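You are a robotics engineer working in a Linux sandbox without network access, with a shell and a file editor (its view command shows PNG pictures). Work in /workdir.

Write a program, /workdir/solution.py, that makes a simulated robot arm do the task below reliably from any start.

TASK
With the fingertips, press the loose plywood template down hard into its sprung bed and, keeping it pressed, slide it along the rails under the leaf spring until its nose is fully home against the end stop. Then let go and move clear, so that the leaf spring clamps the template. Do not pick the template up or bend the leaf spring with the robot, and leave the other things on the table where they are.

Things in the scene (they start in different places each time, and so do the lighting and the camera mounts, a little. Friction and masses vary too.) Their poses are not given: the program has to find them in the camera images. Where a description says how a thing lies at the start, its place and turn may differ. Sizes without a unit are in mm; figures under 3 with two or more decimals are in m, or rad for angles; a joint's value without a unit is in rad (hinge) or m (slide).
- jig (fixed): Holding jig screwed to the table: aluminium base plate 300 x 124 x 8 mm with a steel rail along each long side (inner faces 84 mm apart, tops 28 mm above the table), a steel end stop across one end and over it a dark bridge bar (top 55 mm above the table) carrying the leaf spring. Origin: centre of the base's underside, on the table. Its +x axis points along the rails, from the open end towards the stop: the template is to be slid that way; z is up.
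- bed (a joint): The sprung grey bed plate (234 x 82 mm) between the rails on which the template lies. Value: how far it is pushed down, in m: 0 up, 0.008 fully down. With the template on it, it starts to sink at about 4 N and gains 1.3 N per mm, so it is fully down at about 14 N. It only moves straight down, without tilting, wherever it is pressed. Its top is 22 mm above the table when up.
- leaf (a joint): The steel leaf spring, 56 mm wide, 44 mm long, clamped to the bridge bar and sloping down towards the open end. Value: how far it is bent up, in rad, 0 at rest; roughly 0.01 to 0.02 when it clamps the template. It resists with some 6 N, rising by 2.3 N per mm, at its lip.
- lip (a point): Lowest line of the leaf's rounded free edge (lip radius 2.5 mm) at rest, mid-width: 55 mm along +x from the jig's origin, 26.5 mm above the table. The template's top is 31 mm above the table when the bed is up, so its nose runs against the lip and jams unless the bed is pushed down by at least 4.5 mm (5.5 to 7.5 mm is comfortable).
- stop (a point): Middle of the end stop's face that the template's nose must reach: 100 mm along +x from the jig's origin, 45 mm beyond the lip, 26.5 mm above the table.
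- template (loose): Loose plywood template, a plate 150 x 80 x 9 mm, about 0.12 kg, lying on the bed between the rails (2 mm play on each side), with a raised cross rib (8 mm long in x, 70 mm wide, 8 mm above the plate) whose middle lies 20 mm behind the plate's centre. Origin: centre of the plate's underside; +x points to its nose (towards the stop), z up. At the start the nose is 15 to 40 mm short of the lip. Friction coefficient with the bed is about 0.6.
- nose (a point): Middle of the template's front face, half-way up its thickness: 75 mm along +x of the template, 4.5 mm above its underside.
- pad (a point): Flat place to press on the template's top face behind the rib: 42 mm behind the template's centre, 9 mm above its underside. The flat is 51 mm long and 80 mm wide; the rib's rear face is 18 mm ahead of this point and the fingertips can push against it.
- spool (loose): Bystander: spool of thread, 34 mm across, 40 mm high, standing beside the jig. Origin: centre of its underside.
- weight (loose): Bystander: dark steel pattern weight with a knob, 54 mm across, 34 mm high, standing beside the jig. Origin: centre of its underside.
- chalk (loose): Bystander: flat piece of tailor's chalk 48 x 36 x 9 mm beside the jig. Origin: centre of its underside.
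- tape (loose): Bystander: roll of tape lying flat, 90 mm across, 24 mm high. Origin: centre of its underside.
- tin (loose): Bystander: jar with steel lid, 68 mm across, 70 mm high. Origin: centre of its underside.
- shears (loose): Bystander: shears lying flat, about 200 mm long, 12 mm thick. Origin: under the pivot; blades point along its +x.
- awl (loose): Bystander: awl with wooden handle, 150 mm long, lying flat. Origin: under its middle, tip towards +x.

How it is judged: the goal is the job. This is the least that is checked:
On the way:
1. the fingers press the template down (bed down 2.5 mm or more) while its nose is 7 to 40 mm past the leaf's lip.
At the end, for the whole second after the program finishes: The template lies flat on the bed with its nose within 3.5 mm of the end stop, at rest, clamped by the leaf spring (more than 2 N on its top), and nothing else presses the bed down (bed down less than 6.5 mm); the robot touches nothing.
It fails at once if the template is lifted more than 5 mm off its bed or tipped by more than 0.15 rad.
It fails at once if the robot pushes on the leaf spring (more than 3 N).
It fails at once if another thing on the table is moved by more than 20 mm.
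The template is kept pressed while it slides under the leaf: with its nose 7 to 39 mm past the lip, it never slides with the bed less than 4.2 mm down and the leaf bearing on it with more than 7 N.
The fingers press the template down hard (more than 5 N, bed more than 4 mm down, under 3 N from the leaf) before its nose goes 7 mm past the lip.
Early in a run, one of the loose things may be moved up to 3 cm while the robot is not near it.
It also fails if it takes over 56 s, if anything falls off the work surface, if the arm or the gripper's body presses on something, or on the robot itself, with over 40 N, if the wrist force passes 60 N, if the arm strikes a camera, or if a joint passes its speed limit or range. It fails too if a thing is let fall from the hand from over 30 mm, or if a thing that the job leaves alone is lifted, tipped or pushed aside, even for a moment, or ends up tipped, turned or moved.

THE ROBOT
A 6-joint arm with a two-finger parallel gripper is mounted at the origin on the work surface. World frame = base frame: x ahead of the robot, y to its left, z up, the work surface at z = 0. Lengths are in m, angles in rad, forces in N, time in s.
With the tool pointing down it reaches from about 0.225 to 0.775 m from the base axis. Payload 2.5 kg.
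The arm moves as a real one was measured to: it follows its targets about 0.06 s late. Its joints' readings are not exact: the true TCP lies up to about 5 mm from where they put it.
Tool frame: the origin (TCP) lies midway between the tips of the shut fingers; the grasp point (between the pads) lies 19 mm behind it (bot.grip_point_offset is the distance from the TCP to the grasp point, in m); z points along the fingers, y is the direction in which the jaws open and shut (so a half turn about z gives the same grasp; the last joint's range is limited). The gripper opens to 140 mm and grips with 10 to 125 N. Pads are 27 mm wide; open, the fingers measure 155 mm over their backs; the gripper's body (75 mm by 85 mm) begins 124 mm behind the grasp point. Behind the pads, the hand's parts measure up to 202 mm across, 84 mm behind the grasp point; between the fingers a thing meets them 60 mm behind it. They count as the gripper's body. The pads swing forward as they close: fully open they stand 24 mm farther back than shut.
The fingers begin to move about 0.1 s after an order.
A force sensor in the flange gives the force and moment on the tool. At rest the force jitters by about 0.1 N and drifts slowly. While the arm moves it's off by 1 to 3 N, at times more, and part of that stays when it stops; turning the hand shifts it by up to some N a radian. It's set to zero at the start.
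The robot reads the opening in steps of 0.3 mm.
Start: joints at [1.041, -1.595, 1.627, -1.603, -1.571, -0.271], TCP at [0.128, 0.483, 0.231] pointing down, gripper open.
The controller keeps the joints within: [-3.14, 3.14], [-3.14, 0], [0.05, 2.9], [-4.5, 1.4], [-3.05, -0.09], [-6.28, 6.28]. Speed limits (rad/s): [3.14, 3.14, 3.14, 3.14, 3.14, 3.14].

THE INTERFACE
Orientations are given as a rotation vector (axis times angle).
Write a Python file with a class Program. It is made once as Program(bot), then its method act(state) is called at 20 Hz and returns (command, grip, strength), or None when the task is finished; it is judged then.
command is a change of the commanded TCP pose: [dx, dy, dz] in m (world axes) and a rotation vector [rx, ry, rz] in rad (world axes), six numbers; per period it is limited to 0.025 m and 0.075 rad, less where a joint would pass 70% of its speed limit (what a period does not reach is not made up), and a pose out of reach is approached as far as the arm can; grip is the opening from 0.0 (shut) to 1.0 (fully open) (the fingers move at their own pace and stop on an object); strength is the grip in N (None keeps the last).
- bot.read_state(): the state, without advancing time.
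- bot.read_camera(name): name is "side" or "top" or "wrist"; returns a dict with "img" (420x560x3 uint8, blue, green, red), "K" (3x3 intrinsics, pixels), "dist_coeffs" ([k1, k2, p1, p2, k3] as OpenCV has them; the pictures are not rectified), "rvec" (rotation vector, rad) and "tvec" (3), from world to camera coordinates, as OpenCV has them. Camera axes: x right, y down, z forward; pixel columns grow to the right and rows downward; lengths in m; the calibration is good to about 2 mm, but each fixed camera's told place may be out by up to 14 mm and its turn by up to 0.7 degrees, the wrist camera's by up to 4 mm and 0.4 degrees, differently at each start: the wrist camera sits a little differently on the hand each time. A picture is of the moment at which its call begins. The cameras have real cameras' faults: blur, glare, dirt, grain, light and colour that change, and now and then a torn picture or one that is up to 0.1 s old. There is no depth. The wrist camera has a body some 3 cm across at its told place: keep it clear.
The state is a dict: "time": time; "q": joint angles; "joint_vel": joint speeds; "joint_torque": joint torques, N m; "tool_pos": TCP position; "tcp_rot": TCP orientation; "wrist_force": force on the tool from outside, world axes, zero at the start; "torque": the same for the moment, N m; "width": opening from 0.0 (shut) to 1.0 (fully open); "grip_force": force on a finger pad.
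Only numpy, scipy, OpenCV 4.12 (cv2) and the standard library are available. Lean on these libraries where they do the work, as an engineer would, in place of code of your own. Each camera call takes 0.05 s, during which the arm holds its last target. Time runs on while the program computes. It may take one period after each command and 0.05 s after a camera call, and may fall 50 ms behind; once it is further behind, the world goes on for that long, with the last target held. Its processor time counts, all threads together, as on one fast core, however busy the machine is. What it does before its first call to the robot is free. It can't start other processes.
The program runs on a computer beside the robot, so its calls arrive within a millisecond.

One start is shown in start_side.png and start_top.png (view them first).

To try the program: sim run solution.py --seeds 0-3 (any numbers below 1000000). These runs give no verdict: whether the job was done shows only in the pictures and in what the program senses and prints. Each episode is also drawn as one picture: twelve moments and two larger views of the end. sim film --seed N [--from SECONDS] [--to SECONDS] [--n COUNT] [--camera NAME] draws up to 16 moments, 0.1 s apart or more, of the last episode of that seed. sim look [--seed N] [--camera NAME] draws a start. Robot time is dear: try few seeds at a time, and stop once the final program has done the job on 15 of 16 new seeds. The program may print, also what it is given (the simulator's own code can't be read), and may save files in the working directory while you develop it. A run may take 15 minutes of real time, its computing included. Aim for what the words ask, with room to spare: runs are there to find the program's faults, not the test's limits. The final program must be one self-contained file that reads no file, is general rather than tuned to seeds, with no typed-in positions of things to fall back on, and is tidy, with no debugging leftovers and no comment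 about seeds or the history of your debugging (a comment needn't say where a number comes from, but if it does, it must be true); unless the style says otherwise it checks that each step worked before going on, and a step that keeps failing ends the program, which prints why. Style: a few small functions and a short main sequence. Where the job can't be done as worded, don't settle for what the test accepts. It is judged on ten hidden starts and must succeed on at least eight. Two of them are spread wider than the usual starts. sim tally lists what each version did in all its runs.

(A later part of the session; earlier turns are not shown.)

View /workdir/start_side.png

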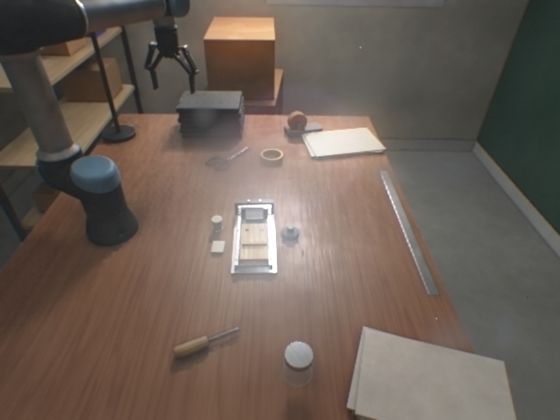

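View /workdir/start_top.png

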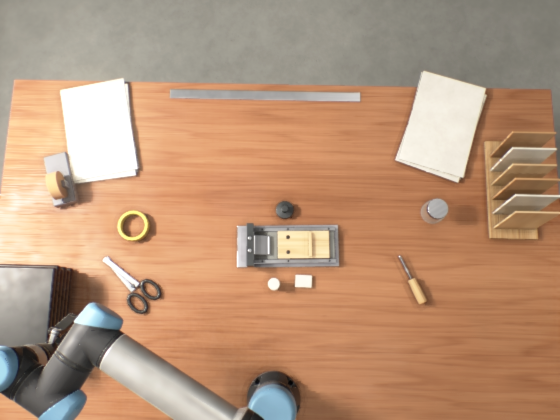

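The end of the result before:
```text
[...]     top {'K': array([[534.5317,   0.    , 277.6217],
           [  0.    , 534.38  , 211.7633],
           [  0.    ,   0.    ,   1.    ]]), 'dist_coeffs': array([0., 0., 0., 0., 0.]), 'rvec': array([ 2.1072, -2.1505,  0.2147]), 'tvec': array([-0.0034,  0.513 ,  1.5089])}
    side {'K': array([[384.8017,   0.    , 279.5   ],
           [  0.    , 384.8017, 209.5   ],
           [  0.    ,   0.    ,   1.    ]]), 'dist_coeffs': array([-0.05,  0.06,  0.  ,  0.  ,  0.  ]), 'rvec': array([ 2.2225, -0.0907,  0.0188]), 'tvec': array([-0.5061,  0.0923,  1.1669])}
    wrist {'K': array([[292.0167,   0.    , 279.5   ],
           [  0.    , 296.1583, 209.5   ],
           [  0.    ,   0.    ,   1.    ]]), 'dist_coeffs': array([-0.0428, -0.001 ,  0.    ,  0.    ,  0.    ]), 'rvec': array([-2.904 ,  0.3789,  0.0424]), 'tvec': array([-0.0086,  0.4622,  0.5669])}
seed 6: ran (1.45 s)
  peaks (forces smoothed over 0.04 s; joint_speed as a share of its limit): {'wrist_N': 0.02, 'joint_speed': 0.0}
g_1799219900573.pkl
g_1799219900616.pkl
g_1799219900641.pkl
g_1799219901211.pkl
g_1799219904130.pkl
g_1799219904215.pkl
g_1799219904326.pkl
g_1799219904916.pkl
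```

```bash
cd /workdir; cat > a.py <<'E'
import pickle,glob,numpy as np,cv2
from scipy.spatial.transform import Rotation as R
np.set_printoptions(precision=4,suppress=True)
D=[pickle.load(open(f,'rb')) for f in sorted(glob.glob('data/g_*'))]
d=D[0]
for n in('top','side','wrist'):
    Rc=R.from_rotvec(d[n]['rvec']).as_matrix();C=-Rc.T@d[n]['tvec'];print(n,C,Rc[2])
Rt=R.from_rotvec(d['state']['tcp_rot']).as_matrix();print(Rt)
print(Rt.T@(C-d['state']['tool_pos']));print(Rt.T@Rc.T)
out=[]
for d in D:
    c=d['top'];xs=np.arange(.85,.25,-.0015);ys=np.arange(.35,-.35,-.0015)
    X,Y=np.meshgrid(xs,ys,indexing='ij');P=np.stack([X,Y,X*0+.03],-1).reshape(-1,3)
    uv=cv2.projectPoints(P,c['rvec'],c['tvec'],c['K'],c['dist_coeffs'])[0].reshape(*X.shape,2).astype('f')
    out.append(cv2.remap(c['img'],uv,None,cv2.INTER_CUBIC))
cv2.imwrite('m.png',np.vstack([np.hstack(out[:4]),np.hstack(out[4:])]))
E
python3 a.py
```

View /workdir/m.png

```text
top [ 0.2389 -0.0025  1.6016] [ 0.1685  0.0024 -0.9857]
side [ 0.4574 -0.8834  0.7524] [ 0.0525  0.7804 -0.6231]
wrist [0.1558 0.5508 0.4555] [-0.0557 -0.2056 -0.9771]
[[ 0.2559  0.9667 -0.    ]
 [ 0.9667 -0.2559  0.    ]
 [ 0.     -0.     -1.    ]]
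[ 0.0723  0.0096 -0.2243]
[[-0.0008 -0.9771 -0.213 ]
 [ 1.     -0.0006 -0.0012]
 [ 0.0011 -0.213   0.9771]]
```

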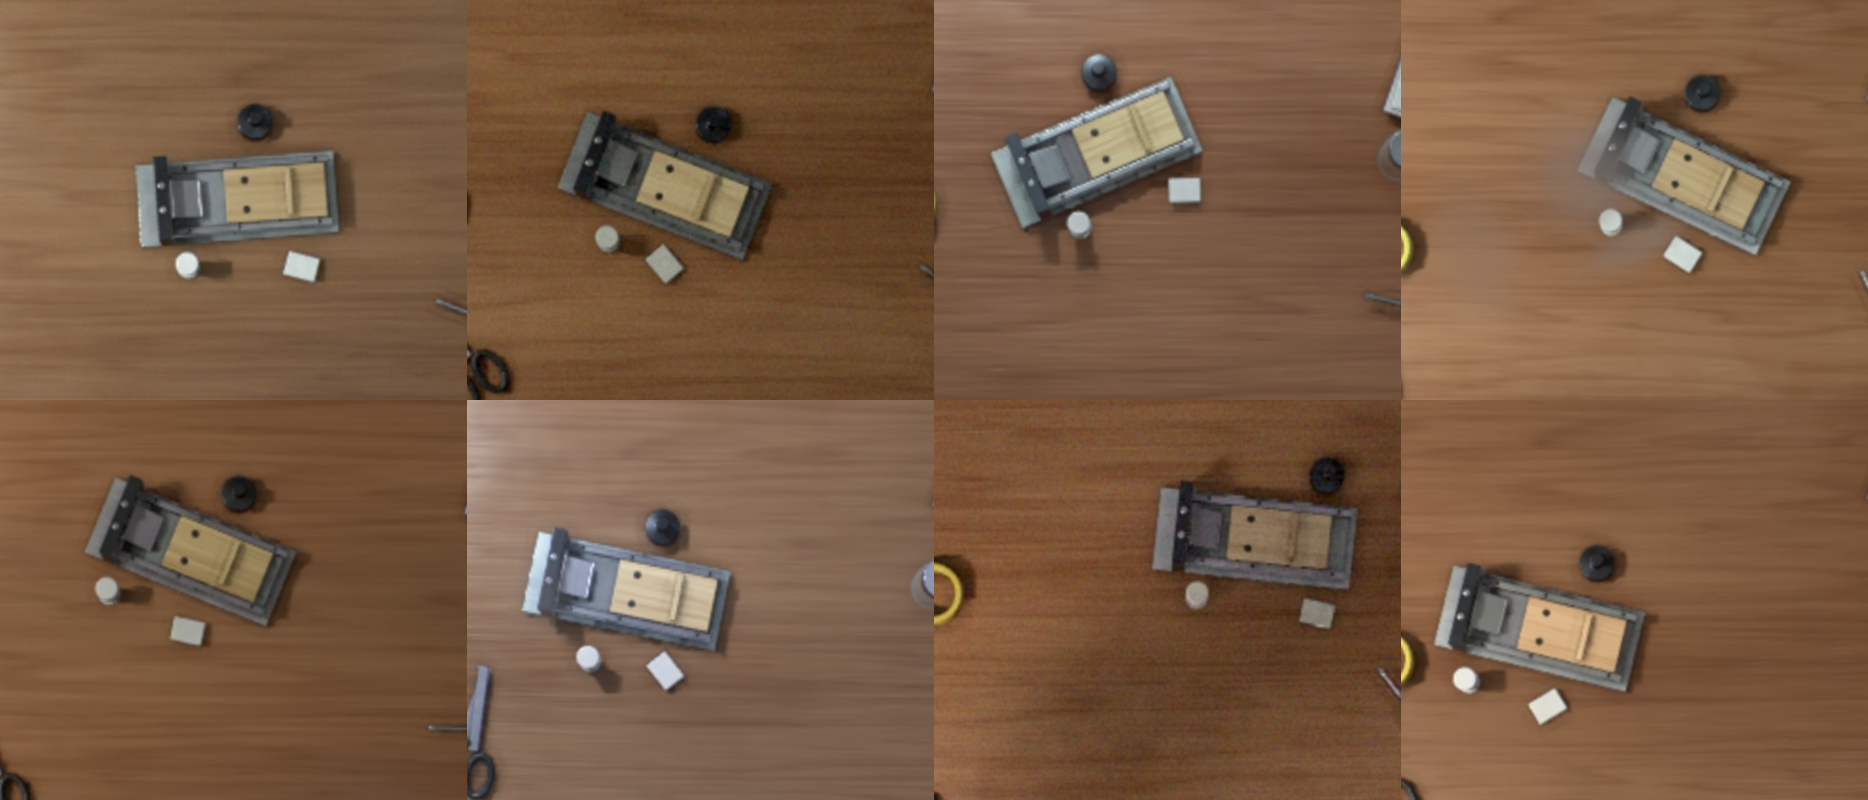

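```bash
cd /workdir; cat > v.py <<'E'
import cv2, numpy as np
from scipy.spatial.transform import Rotation as Rot

def to_world(pose, pts):
    pts=np.asarray(pts,float)
    return Rot.from_euler('z',pose[2]).apply(pts.reshape(-1,3)).reshape(pts.shape)+[pose[0],pose[1],0]
def sample(cam,img,pts):
    Rc=Rot.from_rotvec(np.ravel(cam['rvec']))
    uv=cv2.projectPoints(pts.reshape(-1,3),cam['rvec'],cam['tvec'],cam['K'],cam['dist_coeffs'])[0]
    return cv2.remap(img,uv.reshape(*pts.shape[:2],2).astype('f'),None,cv2.INTER_LINEAR,borderMode=cv2.BORDER_REPLICATE)
def warmth(img):
    b,_,r=cv2.split(img.astype('f'))
    return (r-b)/(r+b+20)
def coarse(cam):
    s=.005
    xs,ys=np.arange(.1,1.,s),np.arange(-.6,.6,s)
    X,Y=np.meshgrid(xs,ys)
    plan=sample(cam,cv2.GaussianBlur(warmth(cam['img']),(0,0),1),np.dstack([X,Y,X*0+.02]))
    g=np.arange(-36,37)*s
    U,V=np.meshgrid(g,g)
    res=[]
    for a in np.radians(np.arange(0,360,4)):
        u=U*np.cos(a)+V*np.sin(a);v=-U*np.sin(a)+V*np.cos(a)
        box=lambda c,l,w:np.clip((l/2-abs(u-c))/s+.5,0,1)*np.clip((w/2-abs(v))/s+.5,0,1)
        pat=(1-box(0,.3,.124)+box(-.0475,.15,.08)).astype('f')
        sc=cv2.matchTemplate(plan,pat,cv2.TM_CCOEFF_NORMED)
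        _,m,_,(i,j)=cv2.minMaxLoc(sc)
        res.append((m,xs[i+36],ys[j+36],a))
    return res
if __name__=='__main__':
    import glob,pickle,time
    for f in sorted(glob.glob('data/g_*')):
        c=pickle.load(open(f,'rb'))['top'];t=time.time();r=np.array(coarse(c));b=r[r[:,0].argmax()]
        far=r[np.hypot(r[:,1]-b[1],r[:,2]-b[2])>.1]
        print(b.round(3),np.degrees(b[3]),r[(r[:,0].argmax()+45)%90,0].round(2),far[:,0].max().round(2),time.time()-t)
E
python3 v.py
cat > look.py <<'E'
import pickle,time
E
sed '/__main__/,$d' v.py >> look.py
cat >> look.py <<'E'
class Program:
    def __init__(s,bot):
        s.bot=bot;s.g=s.main()
    def act(s,st):
        s.st=st
        return next(s.g,None)
    def move(s,p,yaw,grip=1.):
        R1=Rot.from_euler('xz',[np.pi,yaw]);dp=p-s.p;dr=(R1*s.R.inv()).as_rotvec()
        n=int(max(np.linalg.norm(dp)/.012,np.linalg.norm(dr)/.035,8))
        for w in np.diff((1-np.cos(np.linspace(0,np.pi,n+1)))/2): yield np.r_[dp,dr]*w,grip,60
        s.p,s.R=p,R1
        for _ in range(8): yield np.zeros(6),grip,60
    def main(s):
        s.p=s.st['tool_pos'];s.R=Rot.from_rotvec(s.st['tcp_rot'])
        top=s.bot.read_camera('top')
        b=max(coarse(top));pose=b[1:];print(b,s.st['time'])
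        yield np.zeros(6),1.,60
        print(s.st['time'])
        yield from s.move(to_world(pose,[-.04,0,.2]),pose[2])
        yield from s.move(to_world(pose,[-.04,0,.11]),pose[2])
        print(s.p,s.st['tool_pos'],s.st['time'],s.st['wrist_force'])
        pickle.dump(dict(top=top,pose=pose,w=[s.bot.read_camera('wrist') for _ in range(3)],st=s.st),open('/workdir/data/w_%d.pkl'%(time.time()*1000),'wb'))
E
sim run look.py --seeds 0-3
python3 -c "
import glob,pickle,cv2,numpy as np
I=[cv2.resize(pickle.load(open(f,'rb'))['w'][0]['img'],None,fx=1.7,fy=1.7,interpolation=cv2.INTER_CUBIC) for f in sorted(glob.glob('data/w_*'))]
cv2.imwrite('m.png',np.vstack([np.hstack(I[:2]),np.hstack(I[2:])]))"
```

View /workdir/m.png

```text
[ 0.819  0.555 -0.01   1.676] 96.00000000000001 0.67 0.67 0.07508444786071777
[0.815 0.575 0.055 1.187] 68.0 0.62 0.6 0.05941367149353027
[0.817 0.63  0.105 1.955] 112.0 0.59 0.59 0.05973672866821289
[ 0.776  0.59  -0.07   1.117] 64.0 0.58 0.54 0.06142020225524902
[0.838 0.625 0.065 1.187] 68.0 0.61 0.61 0.0626535415649414
[0.832 0.565 0.11  1.396] 80.0 0.58 0.59 0.06695842742919922
[ 0.812  0.645 -0.13   1.466] 84.0 0.65 0.64 0.06571316719055176
[0.844 0.51  0.145 1.326] 76.0 0.58 0.53 0.06844353675842285
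seed 0: ran (5.8 s)
  peaks (forces smoothed over 0.04 s; joint_speed as a share of its limit): {'wrist_N': 3.02, 'joint_speed': 0.3}
  printed:
    (0.7759081721305847, np.float64(0.5900000000000004), np.float64(-0.06999999999999951), np.float64(1.117010721276371)) 0.0
    0.1
    [ 0.57246515 -0.10595176  0.11      ] [ 0.57246684 -0.1059508   0.11000133] 4.35 [ 1.18145658  0.25653803 -0.0608717 ]
seed 1: ran (5.5 s)
  peaks (forces smoothed over 0.04 s; joint_speed as a share of its limit): {'wrist_N': 3.0, 'joint_speed': 0.36}
  printed:
    (0.8169416189193726, np.float64(0.6300000000000004), np.float64(0.10500000000000065), np.float64(1.9547687622336491)) 0.0
    0.1
    [0.64498426 0.06791265 0.11      ] [0.64498565 0.06791564 0.11000209] 4.05 [ 1.30244306  3.69483259 -0.58570242]
seed 2: ran (5.35 s)
  peaks (forces smoothed over 0.04 s; joint_speed as a share of its limit): {'wrist_N': 3.01, 'joint_speed': 0.29}
  printed:
    (0.8152884244918823, np.float64(0.5750000000000004), np.float64(0.055000000000000604), np.float64(1.1868238913561442)) 0.0
    0.1
    [0.56001574 0.01791265 0.11      ] [0.56001205 0.01792424 0.10998565] 3.9 [-0.10759004 -0.67900777  0.70464988]
seed 3: ran (5.6 s)
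  peaks (forces smoothed over 0.04 s; joint_speed as a share of its limit): {'wrist_N': 3.01, 'joint_speed': 0.36}
  printed:
    (0.8193690180778503, np.float64(0.5550000000000004), np.float64(-0.009999999999999454), np.float64(1.6755160819145565)) 0.0
    0.1
    [ 0.55918114 -0.04978088  0.11      ] [ 0.55918151 -0.04978156  0.10999497] 4.15 [-0.49659565  0.35040617 -0.8473313 ]
seed 0 drawn, picture: /workdir/pics/film_12_0.png
seed 1 drawn, picture: /workdir/pics/film_12_1.png
seed 2 drawn, picture: /workdir/pics/film_12_2.png
seed 3 drawn, picture: /workdir/pics/film_12_3.png
4 run
```

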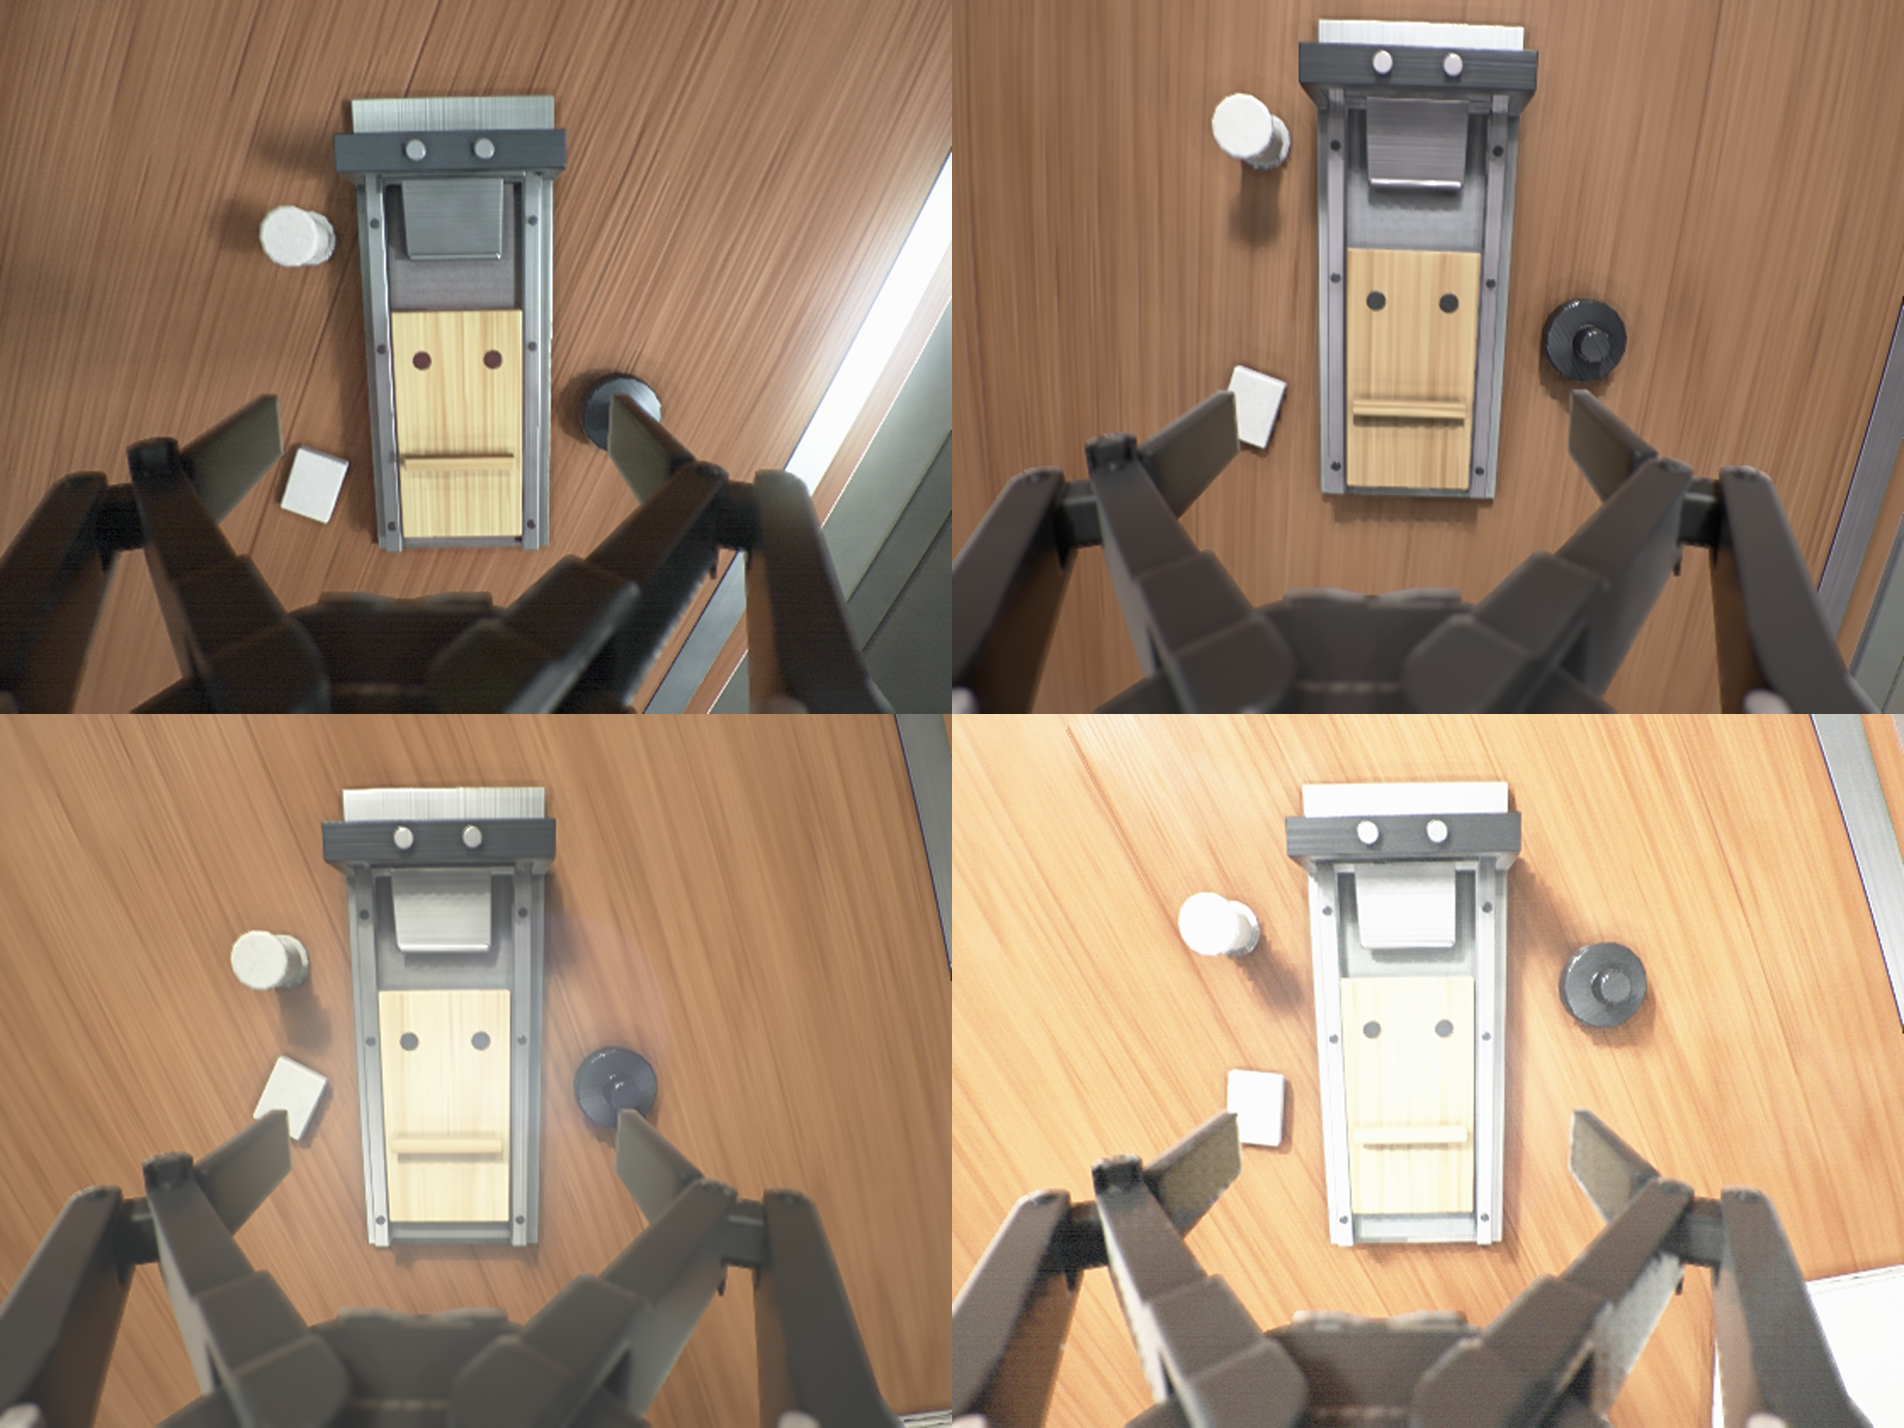

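```bash
cd /workdir; cat > solution.py <<'E'
"""Press the template into its sprung bed and slide it under the leaf spring to the stop.

The top camera finds the jig roughly and the wrist camera exactly. The bed's depth and the
end stop are found by touch. Lengths are in m and forces in N. A jig pose is (x, y, z, yaw),
and positions along the rails are x in the jig's frame.
"""
import cv2
import numpy as np
from scipy.ndimage import gaussian_filter1d
from scipy.optimize import least_squares
from scipy.spatial.transform import Rotation

PERIOD = 0.05

BASE_LENGTH, BASE_WIDTH, BASE_TOP = 0.300, 0.124, 0.008
LIP_X, STOP_X, BED_TRAVEL = 0.055, 0.100, 0.008
PLATE_LENGTH, PLATE_WIDTH = 0.150, 0.080
PLATE_TOP, CLAMPED_TOP = 0.031, 0.027
RIB_BEHIND_NOSE = 0.099          # to the rib's rear face
FINGER_HALF_WIDTH = 0.0135

VIEW_POINT = (-0.055, 0.0, 0.130)  # TCP in the jig's frame: the whole jig shows between the fingers
RIB_GAP = 0.009                  # fingers to rib when they land
PRESS_DEPTH = 0.0067             # bed depth while sliding
TOUCH_FORCE, BOTTOM_FORCE, STOP_FORCE = 3.0, 19.0, 22.0
HOME_TOLERANCE = 0.0025
OPEN, SHUT, GRIP_STRENGTH = 1.0, 0.0, 80.0


class StepFailed(Exception):
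    """A step did not work; the message says why."""


# ---------------------------------------------------------------- vision

def to_world(jig, points):
    return np.asarray(points) @ Rotation.from_euler("z", jig[3]).as_matrix().T + jig[:3]


def warmth_at(cam, points):
    """Red against blue at a grid of world points: high on wood, low on metal, in any light."""
    blue, _, red = cv2.split(cv2.GaussianBlur(cam["img"].astype(np.float32), (0, 0), 0.8))
    pixels, _ = cv2.projectPoints(points.reshape(-1, 3), cam["rvec"], cam["tvec"],
                                  cam["K"], cam["dist_coeffs"])
    pixels = pixels.reshape(*points.shape[:2], 2).astype(np.float32)
    return cv2.remap((red - blue) / (red + blue + 20), pixels, None, cv2.INTER_LINEAR,
                     borderMode=cv2.BORDER_REPLICATE)


def match_jig(cam, centre, reach, yaws):
    """Pose within reach of centre that best shows a metal plate with wood on and around it."""
    cell, half = 0.005, 36
    cells = round(reach / cell) + half
    x, y = np.meshgrid(*(c + cell * np.arange(-cells, cells + 1) for c in centre))
    plan = warmth_at(cam, np.dstack([x, y, np.full_like(x, (BASE_TOP + PLATE_TOP) / 2)]))
    u, v = np.meshgrid(*[cell * np.arange(-half, half + 1)] * 2)

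    def box(middle, length, width):
        return (np.clip((length / 2 - abs(u - middle)) / cell + 0.5, 0, 1)
                * np.clip((width / 2 - abs(v)) / cell + 0.5, 0, 1))

    wood = 1 - box(0, BASE_LENGTH, BASE_WIDTH) + box(-0.045, PLATE_LENGTH, PLATE_WIDTH)
    matches = []
    for yaw in yaws:
        turn = cv2.getRotationMatrix2D((half, half), -np.degrees(yaw), 1)
        pattern = cv2.warpAffine(wood.astype(np.float32), turn, wood.shape, borderValue=1)
        _, score, _, (col, row) = cv2.minMaxLoc(cv2.matchTemplate(plan, pattern, cv2.TM_CCOEFF_NORMED))
        matches.append((score, x[0, col + half], y[row + half, 0], 0.0, yaw))
    score, *jig = max(matches)
    if score < 0.5:
        raise StepFailed(f"no jig in the picture (best match {score:.2f})")
    return np.array(jig)


def fit_jig(cam, jig):
    """Refine a pose on the outline of the base plate."""
    sides = [(x, s * BASE_WIDTH / 2, 0, s) for s in (-1, 1) for x in np.linspace(-0.14, 0.07, 36)]
    ends = [(s * BASE_LENGTH / 2, y, s, 0) for s in (-1, 1) for y in np.linspace(-0.035, 0.035, 15)]
    outline = np.array(sides + ends)
    points = np.c_[outline[:, :2], np.full(len(outline), BASE_TOP)]
    normals = np.c_[outline[:, 2:], np.zeros(len(outline))]
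    eye = -Rotation.from_rotvec(cam["rvec"]).inv().apply(cam["tvec"])

    def misfit(pose, rays):
        seen = eye + rays * (pose[2] + BASE_TOP - eye[2]) / rays[:, 2:]
        local = Rotation.from_euler("z", -pose[3]).apply(seen - pose[:3])
        return np.sum((local - points) * normals, axis=1)

    for reach in (0.014, 0.007, 0.005):
        offsets = np.arange(-reach, reach, 0.00025)
        probes = to_world(jig, points[:, None] + offsets[:, None] * normals[:, None])
        edges = gaussian_filter1d(warmth_at(cam, probes), 3, order=1, mode="nearest").argmax(axis=1)
        rays = probes[np.arange(len(points)), edges] - eye
        fit = least_squares(misfit, jig, args=(rays,), loss="cauchy", f_scale=0.001)
        jig = fit.x
    if np.mean(abs(fit.fun) < 0.0015) < 0.6 or abs(jig[2]) > 0.02:
        raise StepFailed("the jig's outline does not fit the picture")
    return jig


def find_nose(cam, jig):
    """Position of the nose along the rails, from the tail's edge and, if in sight, the nose's."""
    noses = np.arange(-0.02, STOP_X + 0.015, 0.00025)
    x, y = np.meshgrid(noses, np.linspace(-0.033, 0.033, 23))
    z = np.where(x > LIP_X, CLAMPED_TOP, PLATE_TOP)

    def rise(shift):
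        strips = warmth_at(cam, to_world(jig, np.dstack([x + shift, y, z])))
        return np.median(gaussian_filter1d(strips, 5, order=1, mode="nearest"), axis=0)

    score = rise(-PLATE_LENGTH) - rise(0) * (noses < LIP_X - 0.008)
    if score.max() < 0.002:
        raise StepFailed("no template on the bed")
    return noses[score.argmax()]
E
cat > b.py <<'E'
from solution import *
import glob,pickle,time,sys
np.set_printoptions(precision=4,suppress=True)
for f in sorted(glob.glob('data/g_*')):
    t=time.time();print(match_jig(pickle.load(open(f,'rb'))['top'],(.5,0),.4,np.radians(np.arange(0,360,4))),time.time()-t)
out=[]
for f in sorted(glob.glob('data/w_*')):
    d=pickle.load(open(f,'rb'));p=d['pose']
    for c in d['w']:
        t=time.time()
        j0=match_jig(c,p[:2],.05,p[2]+np.radians(np.arange(-8,9,2)));j=fit_jig(c,j0);n=find_nose(c,j);print(j0,j,round(n,4),round(time.time()-t,3))
    x,y=np.meshgrid(np.arange(-.17,.17,.0004),np.arange(-.08,.08,.0004))
    row=[]
    for z in(.008,.031):
        P=to_world(j,np.dstack([x,y,x*0+z]))
        uv=cv2.projectPoints(P.reshape(-1,3),c['rvec'],c['tvec'],c['K'],c['dist_coeffs'])[0].reshape(*x.shape,2).astype('f')
        im=cv2.remap(c['img'],uv,None,cv2.INTER_CUBIC);q=lambda a,b:(round((a+.17)/.0004),round((b+.08)/.0004))
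        if z<.01: cv2.rectangle(im,q(-.15,-.062),q(.15,.062),(0,255,0))
        else: cv2.rectangle(im,q(n-.15,-.04),q(n,.04),(0,0,255));cv2.line(im,q(.055,-.03),q(.055,.03),(255,0,0));cv2.line(im,q(n-.099,-.03),q(n-.099,.03),(255,0,0))
        row.append(im)
    out.append(np.hstack(row))
cv2.imwrite('m.png',np.vstack(out))
E
python3 b.py
```

View /workdir/m.png

```text
[ 0.555  -0.01    0.      1.6755] 0.07661604881286621
[0.575  0.055  0.     1.1868] 0.0677480697631836
[0.63   0.105  0.     1.9548] 0.06766986846923828
[ 0.59  -0.075  0.     1.117] 0.06877779960632324
[0.625  0.065  0.     1.1868] 0.06694293022155762
[0.565  0.11   0.     1.3963] 0.06694197654724121
[ 0.645  -0.13    0.      1.4661] 0.06619143486022949
[0.51   0.145  0.     1.3265] 0.06742382049560547
[0.64   0.075  0.     1.9548] [0.6386 0.0774 0.0033 1.9702] 0.0245 0.049
[0.64   0.075  0.     1.9548] [0.6386 0.0774 0.0034 1.9699] 0.0245 0.033
[0.64   0.075  0.     1.9548] [0.6386 0.0774 0.0033 1.97  ] 0.0245 0.034
[0.555  0.     0.     1.6406] [0.5539 0.0019 0.0036 1.6405] 0.0183 0.035
[0.555  0.     0.     1.6406] [0.5539 0.0019 0.0036 1.6403] 0.018 0.033
[0.555  0.     0.     1.6406] [0.5539 0.0019 0.0036 1.6406] 0.0183 0.033
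[0.56   0.04   0.     1.1868] [0.5609 0.0439 0.0012 1.1952] 0.03 0.036
[0.56   0.04   0.     1.1868] [0.5609 0.0439 0.0011 1.1954] 0.0303 0.035
[0.56   0.04   0.     1.1868] [0.5609 0.0439 0.0012 1.195 ] 0.03 0.035
[ 0.585 -0.08   0.     1.117] [ 0.5823 -0.0814  0.0038  1.1329] 0.0345 0.034
[ 0.585 -0.08   0.     1.117] [ 0.5823 -0.0813  0.0039  1.1332] 0.0775 0.033
[ 0.585 -0.08   0.     1.117] [ 0.5823 -0.0814  0.0039  1.133 ] 0.0348 0.035
```

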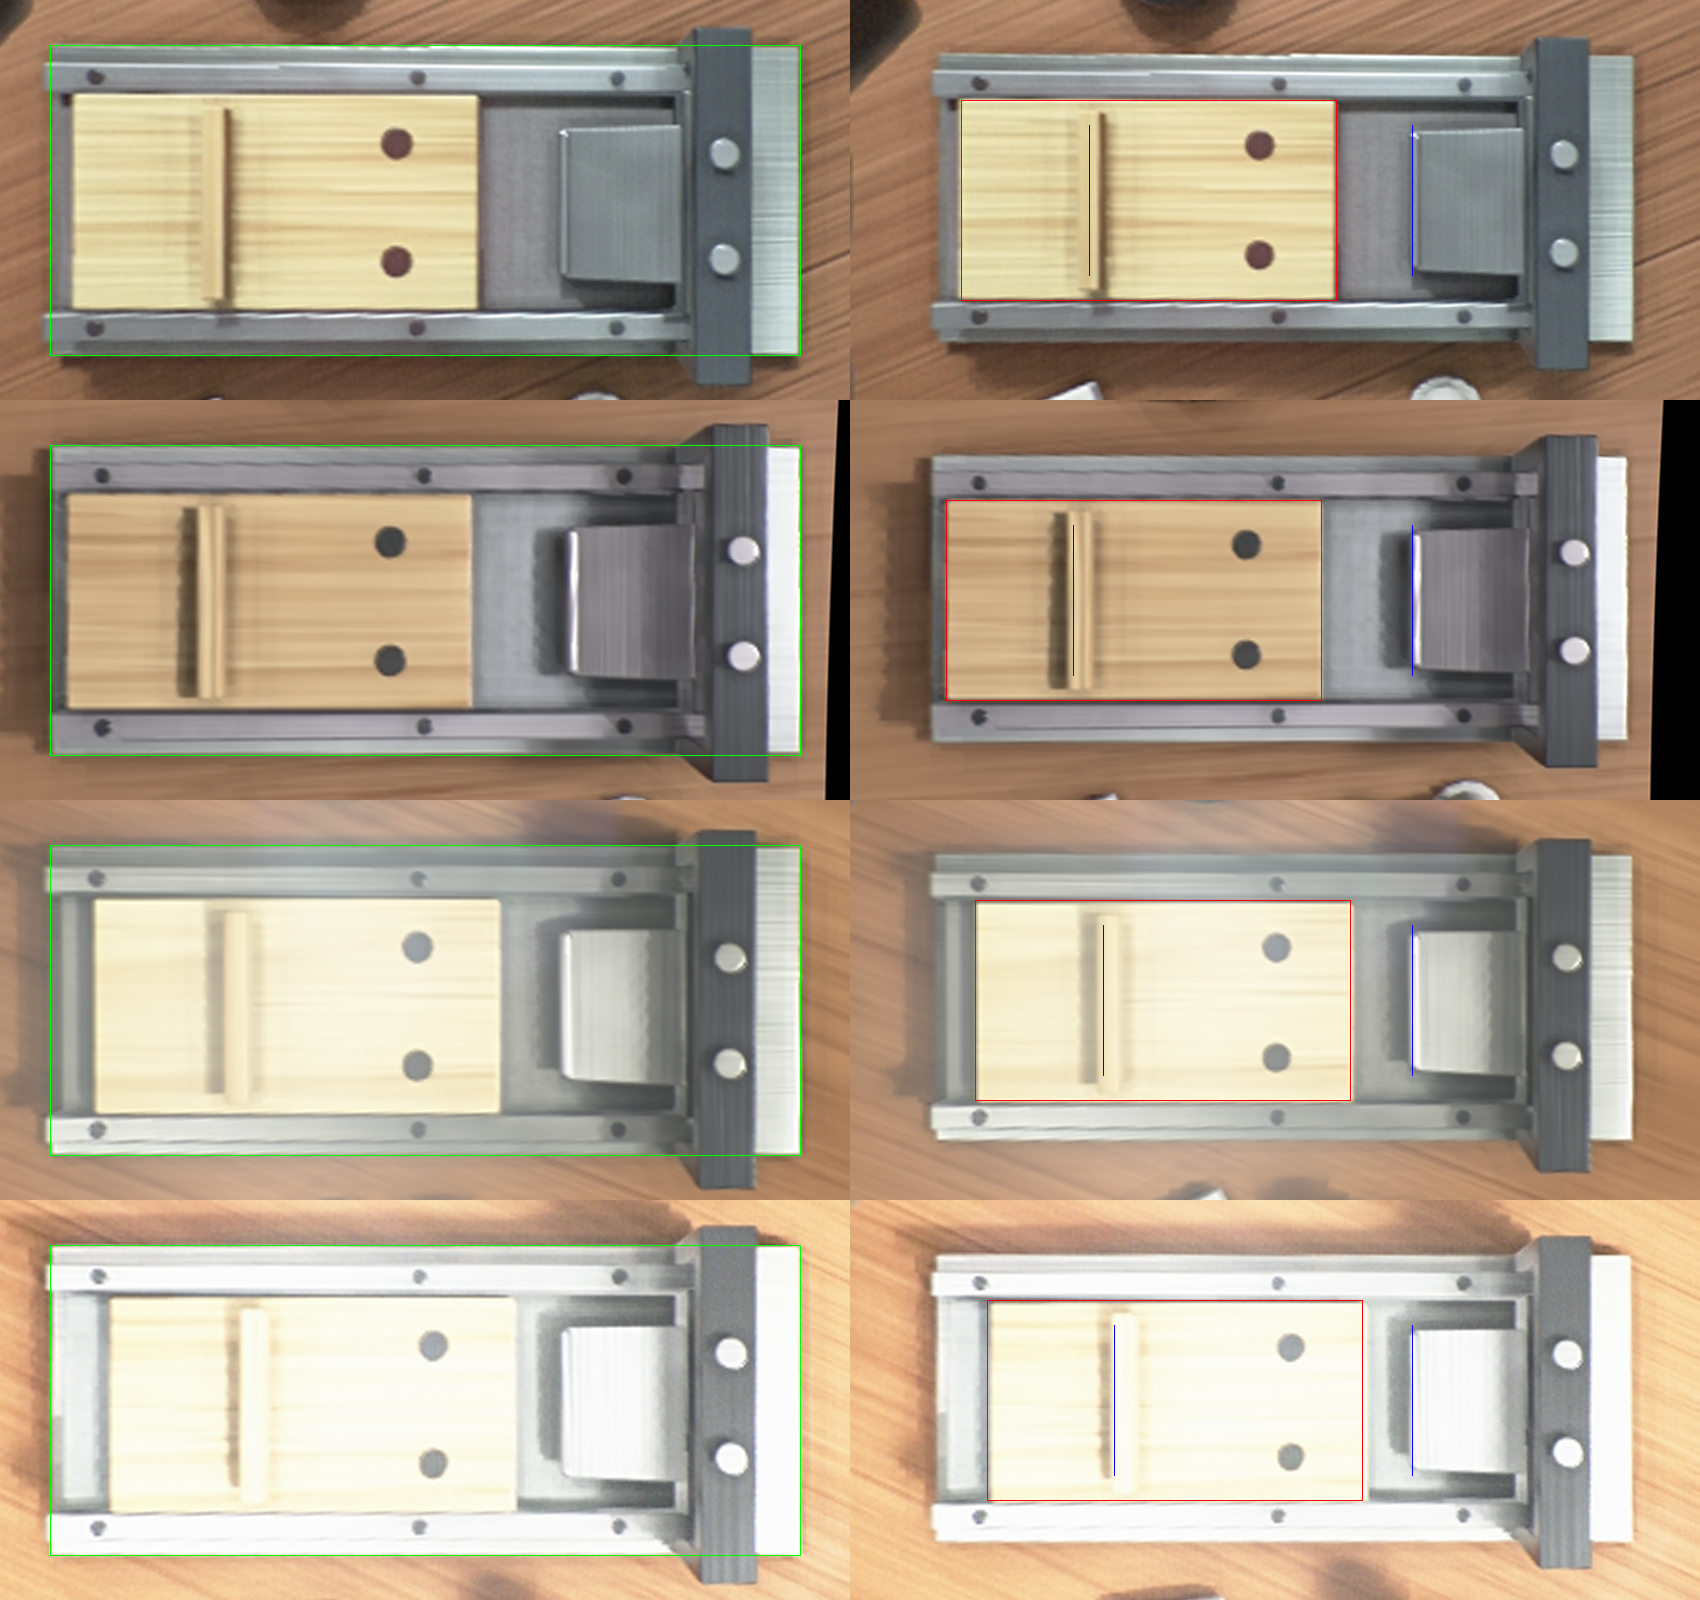

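```bash
cd /workdir; python3 - <<'E'
s=open('solution.py').read()
i=s.index('def find_nose')
s=s[:i]+'''def find_nose(cam, jig):
    """Position of the nose along the rails, from the tail's edge and, if in sight, the nose's."""
    noses = np.arange(-0.02, STOP_X + 0.015, 0.00025)
    x, y = np.meshgrid(noses, np.linspace(-0.033, 0.033, 23))
    z = np.where(x > LIP_X, CLAMPED_TOP, PLATE_TOP)

    def profile(shift):
        return np.median(warmth_at(cam, to_world(jig, np.dstack([x + shift, y, z]))), axis=0)

    # The middle of the bed is always covered. Capping at its colour hides the rib's edges.
    wood = np.median(profile(-0.065))
    tail, front = (gaussian_filter1d(np.minimum(profile(shift), wood), 5, order=1, mode="nearest")
                   for shift in (-PLATE_LENGTH, 0))
    score = tail - front * (noses < LIP_X - 0.008)
    if score.max() < 0.001:
        raise StepFailed("no template on the bed")
    return noses[score.argmax()]


def measure(cam, guess):
    """Jig pose and nose position, as five numbers, from a close view."""
    jig = fit_jig(cam, match_jig(cam, guess[:2], 0.05, guess[3] + np.radians(np.arange(-8, 9, 2))))
    return np.r_[jig, find_nose(cam, jig)]


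def search_table(cam):
    """Rough jig pose, anywhere in front of the robot."""
    return match_jig(cam, (0.45, 0.0), 0.45, np.radians(np.arange(-90, 270, 4)))


# ---------------------------------------------------------------- robot

class Program:
    """The steps are generators that yield one command per period."""

    def __init__(self, bot):
        self.bot = bot
        self.state = bot.read_state()
        self.target = np.array(self.state["tool_pos"])
        self.turn = Rotation.from_rotvec(self.state["tcp_rot"])
        self.grip = OPEN
        self.bias = np.zeros(3)
        self.steps = self.main()

    def act(self, state):
        self.state = state
        try:
            return next(self.steps, None)
        except StepFailed as why:
            print(f"Stopped: {why}")
            return None

    def command(self, shift=(0, 0, 0), twist=(0, 0, 0)):
        self.target = self.target + shift
        self.turn = Rotation.from_rotvec(twist) * self.turn
        return np.r_[shift, twist], self.grip, GRIP_STRENGTH

    def wait(self, seconds):
        for _ in range(round(seconds / PERIOD)):
            yield self.command()

    def move(self, goal, yaw=None, speed=0.22):
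        """Go smoothly in a straight line; given a yaw, point down with the tool's x that way."""
        shift, twist = goal - self.target, np.zeros(3)
        if yaw is not None:
            twist = (Rotation.from_euler("xz", [np.pi, yaw]) * self.turn.inv()).as_rotvec()
        seconds = max(np.linalg.norm(shift) / speed, np.linalg.norm(twist) / 0.7, 0.5)
        progress = (1 - np.cos(np.linspace(0, np.pi, round(seconds / PERIOD) + 1))) / 2
        for share in np.diff(progress):
            yield self.command(shift * share, twist * share)
        yield from self.wait(0.3)

    def resistance(self, direction):
        return -(self.state["wrist_force"] - self.bias) @ direction

    def push(self, direction, speed, distance, force):
        """Advance until that force resists (True) or the distance is used up (False)."""
        for _ in range(int(distance / (speed * PERIOD))):
            if self.resistance(direction) > force:
                return True
            yield self.command(direction * speed * PERIOD)
        return False

    def look(self, camera, find, tolerance):
        """Take pictures until three give the same result."""
        results, why = [], "the pictures disagree"
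        for _ in range(10):
            try:
                results.append(find(self.bot.read_camera(camera)))
            except StepFailed as failure:
                why = failure
            alike = [r for r in results if np.all(abs(r - results[-1]) <= tolerance)]
            if len(alike) >= 3:
                return np.median(alike, axis=0)
            yield self.command()
        raise StepFailed(f"{camera} camera: {why}")

    def inspect(self, guess):
        self.grip = OPEN
        yield from self.move(to_world(guess, VIEW_POINT), guess[3])
        yield from self.wait(0.5)
        found = yield from self.look("wrist", lambda cam: measure(cam, guess),
                                     (0.002, 0.002, 0.004, 0.01, 0.002))
        return found[:4], found[4]

    def main(self):
        jig = yield from self.look("top", search_table, (0.011, 0.011, 0, 0.08))
        yield from self.move(to_world(jig, (VIEW_POINT[0], 0, 0.2)), jig[3])
        jig, nose = yield from self.inspect(jig)
        print(jig, nose)
        self.grip = SHUT
        x = nose - RIB_BEHIND_NOSE - FINGER_HALF_WIDTH - RIB_GAP
        yield from self.move(to_world(jig, (x, 0, 0.07)), jig[3])
        yield from self.wait(1.0)
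        yield from self.move(to_world(jig, (x, 0, PLATE_TOP + 0.012)), speed=0.05)
        self.bias = self.state["wrist_force"]
        self.jig = jig
        down = np.array([0, 0, -1.]); ahead = np.array([np.cos(jig[3]), np.sin(jig[3]), 0])
        print((yield from self.push(down, 0.005, 0.035, BOTTOM_FORCE)))
        yield from self.wait(0.3)
        yield from self.move(self.target - down * 0.002)
        print((yield from self.push(ahead, 0.02, STOP_X - nose - 0.006, STOP_FORCE)))
        print((yield from self.push(ahead, 0.005, 0.025, STOP_FORCE)))
        yield from self.wait(0.3)
        yield from self.move(self.target - ahead * 0.001)
        yield from self.move(self.target - down * 0.012, speed=0.01)
        yield from self.move(self.target - down * 0.05)
        self.jig = None
        print((yield from self.inspect(jig)))
'''
open('solution.py','w').write(s)
E
python3 b.py | tail -12
cat > wrap.txt <<'E'

import pickle,time
_P=Program
class _Bot:
    def __init__(s,b): s.b=b;s.cams=[]
    def read_state(s): return s.b.read_state()
    def read_camera(s,n):
        c=s.b.read_camera(n);s.cams.append((n,c));return c
class Program(_P):
    def __init__(s,bot):
        super().__init__(_Bot(bot));s.log=[]
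    def act(s,st):
        r=super().act(st)
        s.log.append(np.r_[st['time'],st['tool_pos'],st['wrist_force']-s.bias,s.target,st['width']])
        if r is None:
            f='/workdir/data/r_%d.pkl'%(time.time()*1000);print(f)
            pickle.dump(dict(log=np.array(s.log),cams=s.bot.cams),open(f,'wb'))
        return r
E
cat solution.py wrap.txt > dbg.py; sim run dbg.py --seeds 0-1; python3 -c "import matplotlib"
```

```text
[0.64   0.075  0.     1.9548] [0.6386 0.0774 0.0033 1.9702] 0.0245 0.059
[0.64   0.075  0.     1.9548] [0.6386 0.0774 0.0034 1.9699] 0.0245 0.041
[0.64   0.075  0.     1.9548] [0.6386 0.0774 0.0033 1.97  ] 0.0248 0.04
[0.555  0.     0.     1.6406] [0.5539 0.0019 0.0036 1.6405] 0.0183 0.047
[0.555  0.     0.     1.6406] [0.5539 0.0019 0.0036 1.6403] 0.018 0.045
[0.555  0.     0.     1.6406] [0.5539 0.0019 0.0036 1.6406] 0.0183 0.045
[0.56   0.04   0.     1.1868] [0.5609 0.0439 0.0012 1.1952] 0.0288 0.04
[0.56   0.04   0.     1.1868] [0.5609 0.0439 0.0011 1.1954] 0.029 0.04
[0.56   0.04   0.     1.1868] [0.5609 0.0439 0.0012 1.195 ] 0.0285 0.038
[ 0.585 -0.08   0.     1.117] [ 0.5823 -0.0814  0.0038  1.1329] 0.034 0.043
[ 0.585 -0.08   0.     1.117] [ 0.5823 -0.0813  0.0039  1.1332] 0.034 0.041
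[ 0.585 -0.08   0.     1.117] [ 0.5823 -0.0814  0.0039  1.133 ] 0.0343 0.043
seed 0: ran (28.01 s, 0.06 s of it while the program computed)
  peaks (forces smoothed over 0.04 s; joint_speed as a share of its limit): {'wrist_N': 28.22, 'joint_speed': 0.28}
  printed:
    [ 0.58211092 -0.08171228  0.00401022  1.13272796] 0.034250000000000044
    True
    False
    True
    (array([ 0.58182775, -0.08188438,  0.00408555,  1.13303213]), np.float64(0.0985000000000001))
    /workdir/data/r_1799220083473.pkl
seed 1: ran (28.05 s)
  peaks (forces smoothed over 0.04 s; joint_speed as a share of its limit): {'wrist_N': 24.05, 'joint_speed': 0.33}
  printed:
    [0.63861562 0.07699755 0.0031502  1.97027421] 0.02450000000000004
    True
    False
    True
    (array([0.6384186 , 0.07672624, 0.00255187, 1.97115129]), np.float64(0.1000000000000001))
    /workdir/data/r_1799220083256.pkl
seed 0 drawn, picture: /workdir/pics/film_14_0.png
seed 1 drawn, picture: /workdir/pics/film_14_1.png
2 run
Traceback (most recent call last):
  File "<string>", line 1, in <module>
    import matplotlib
ModuleNotFoundError: No module named 'matplotlib'
```

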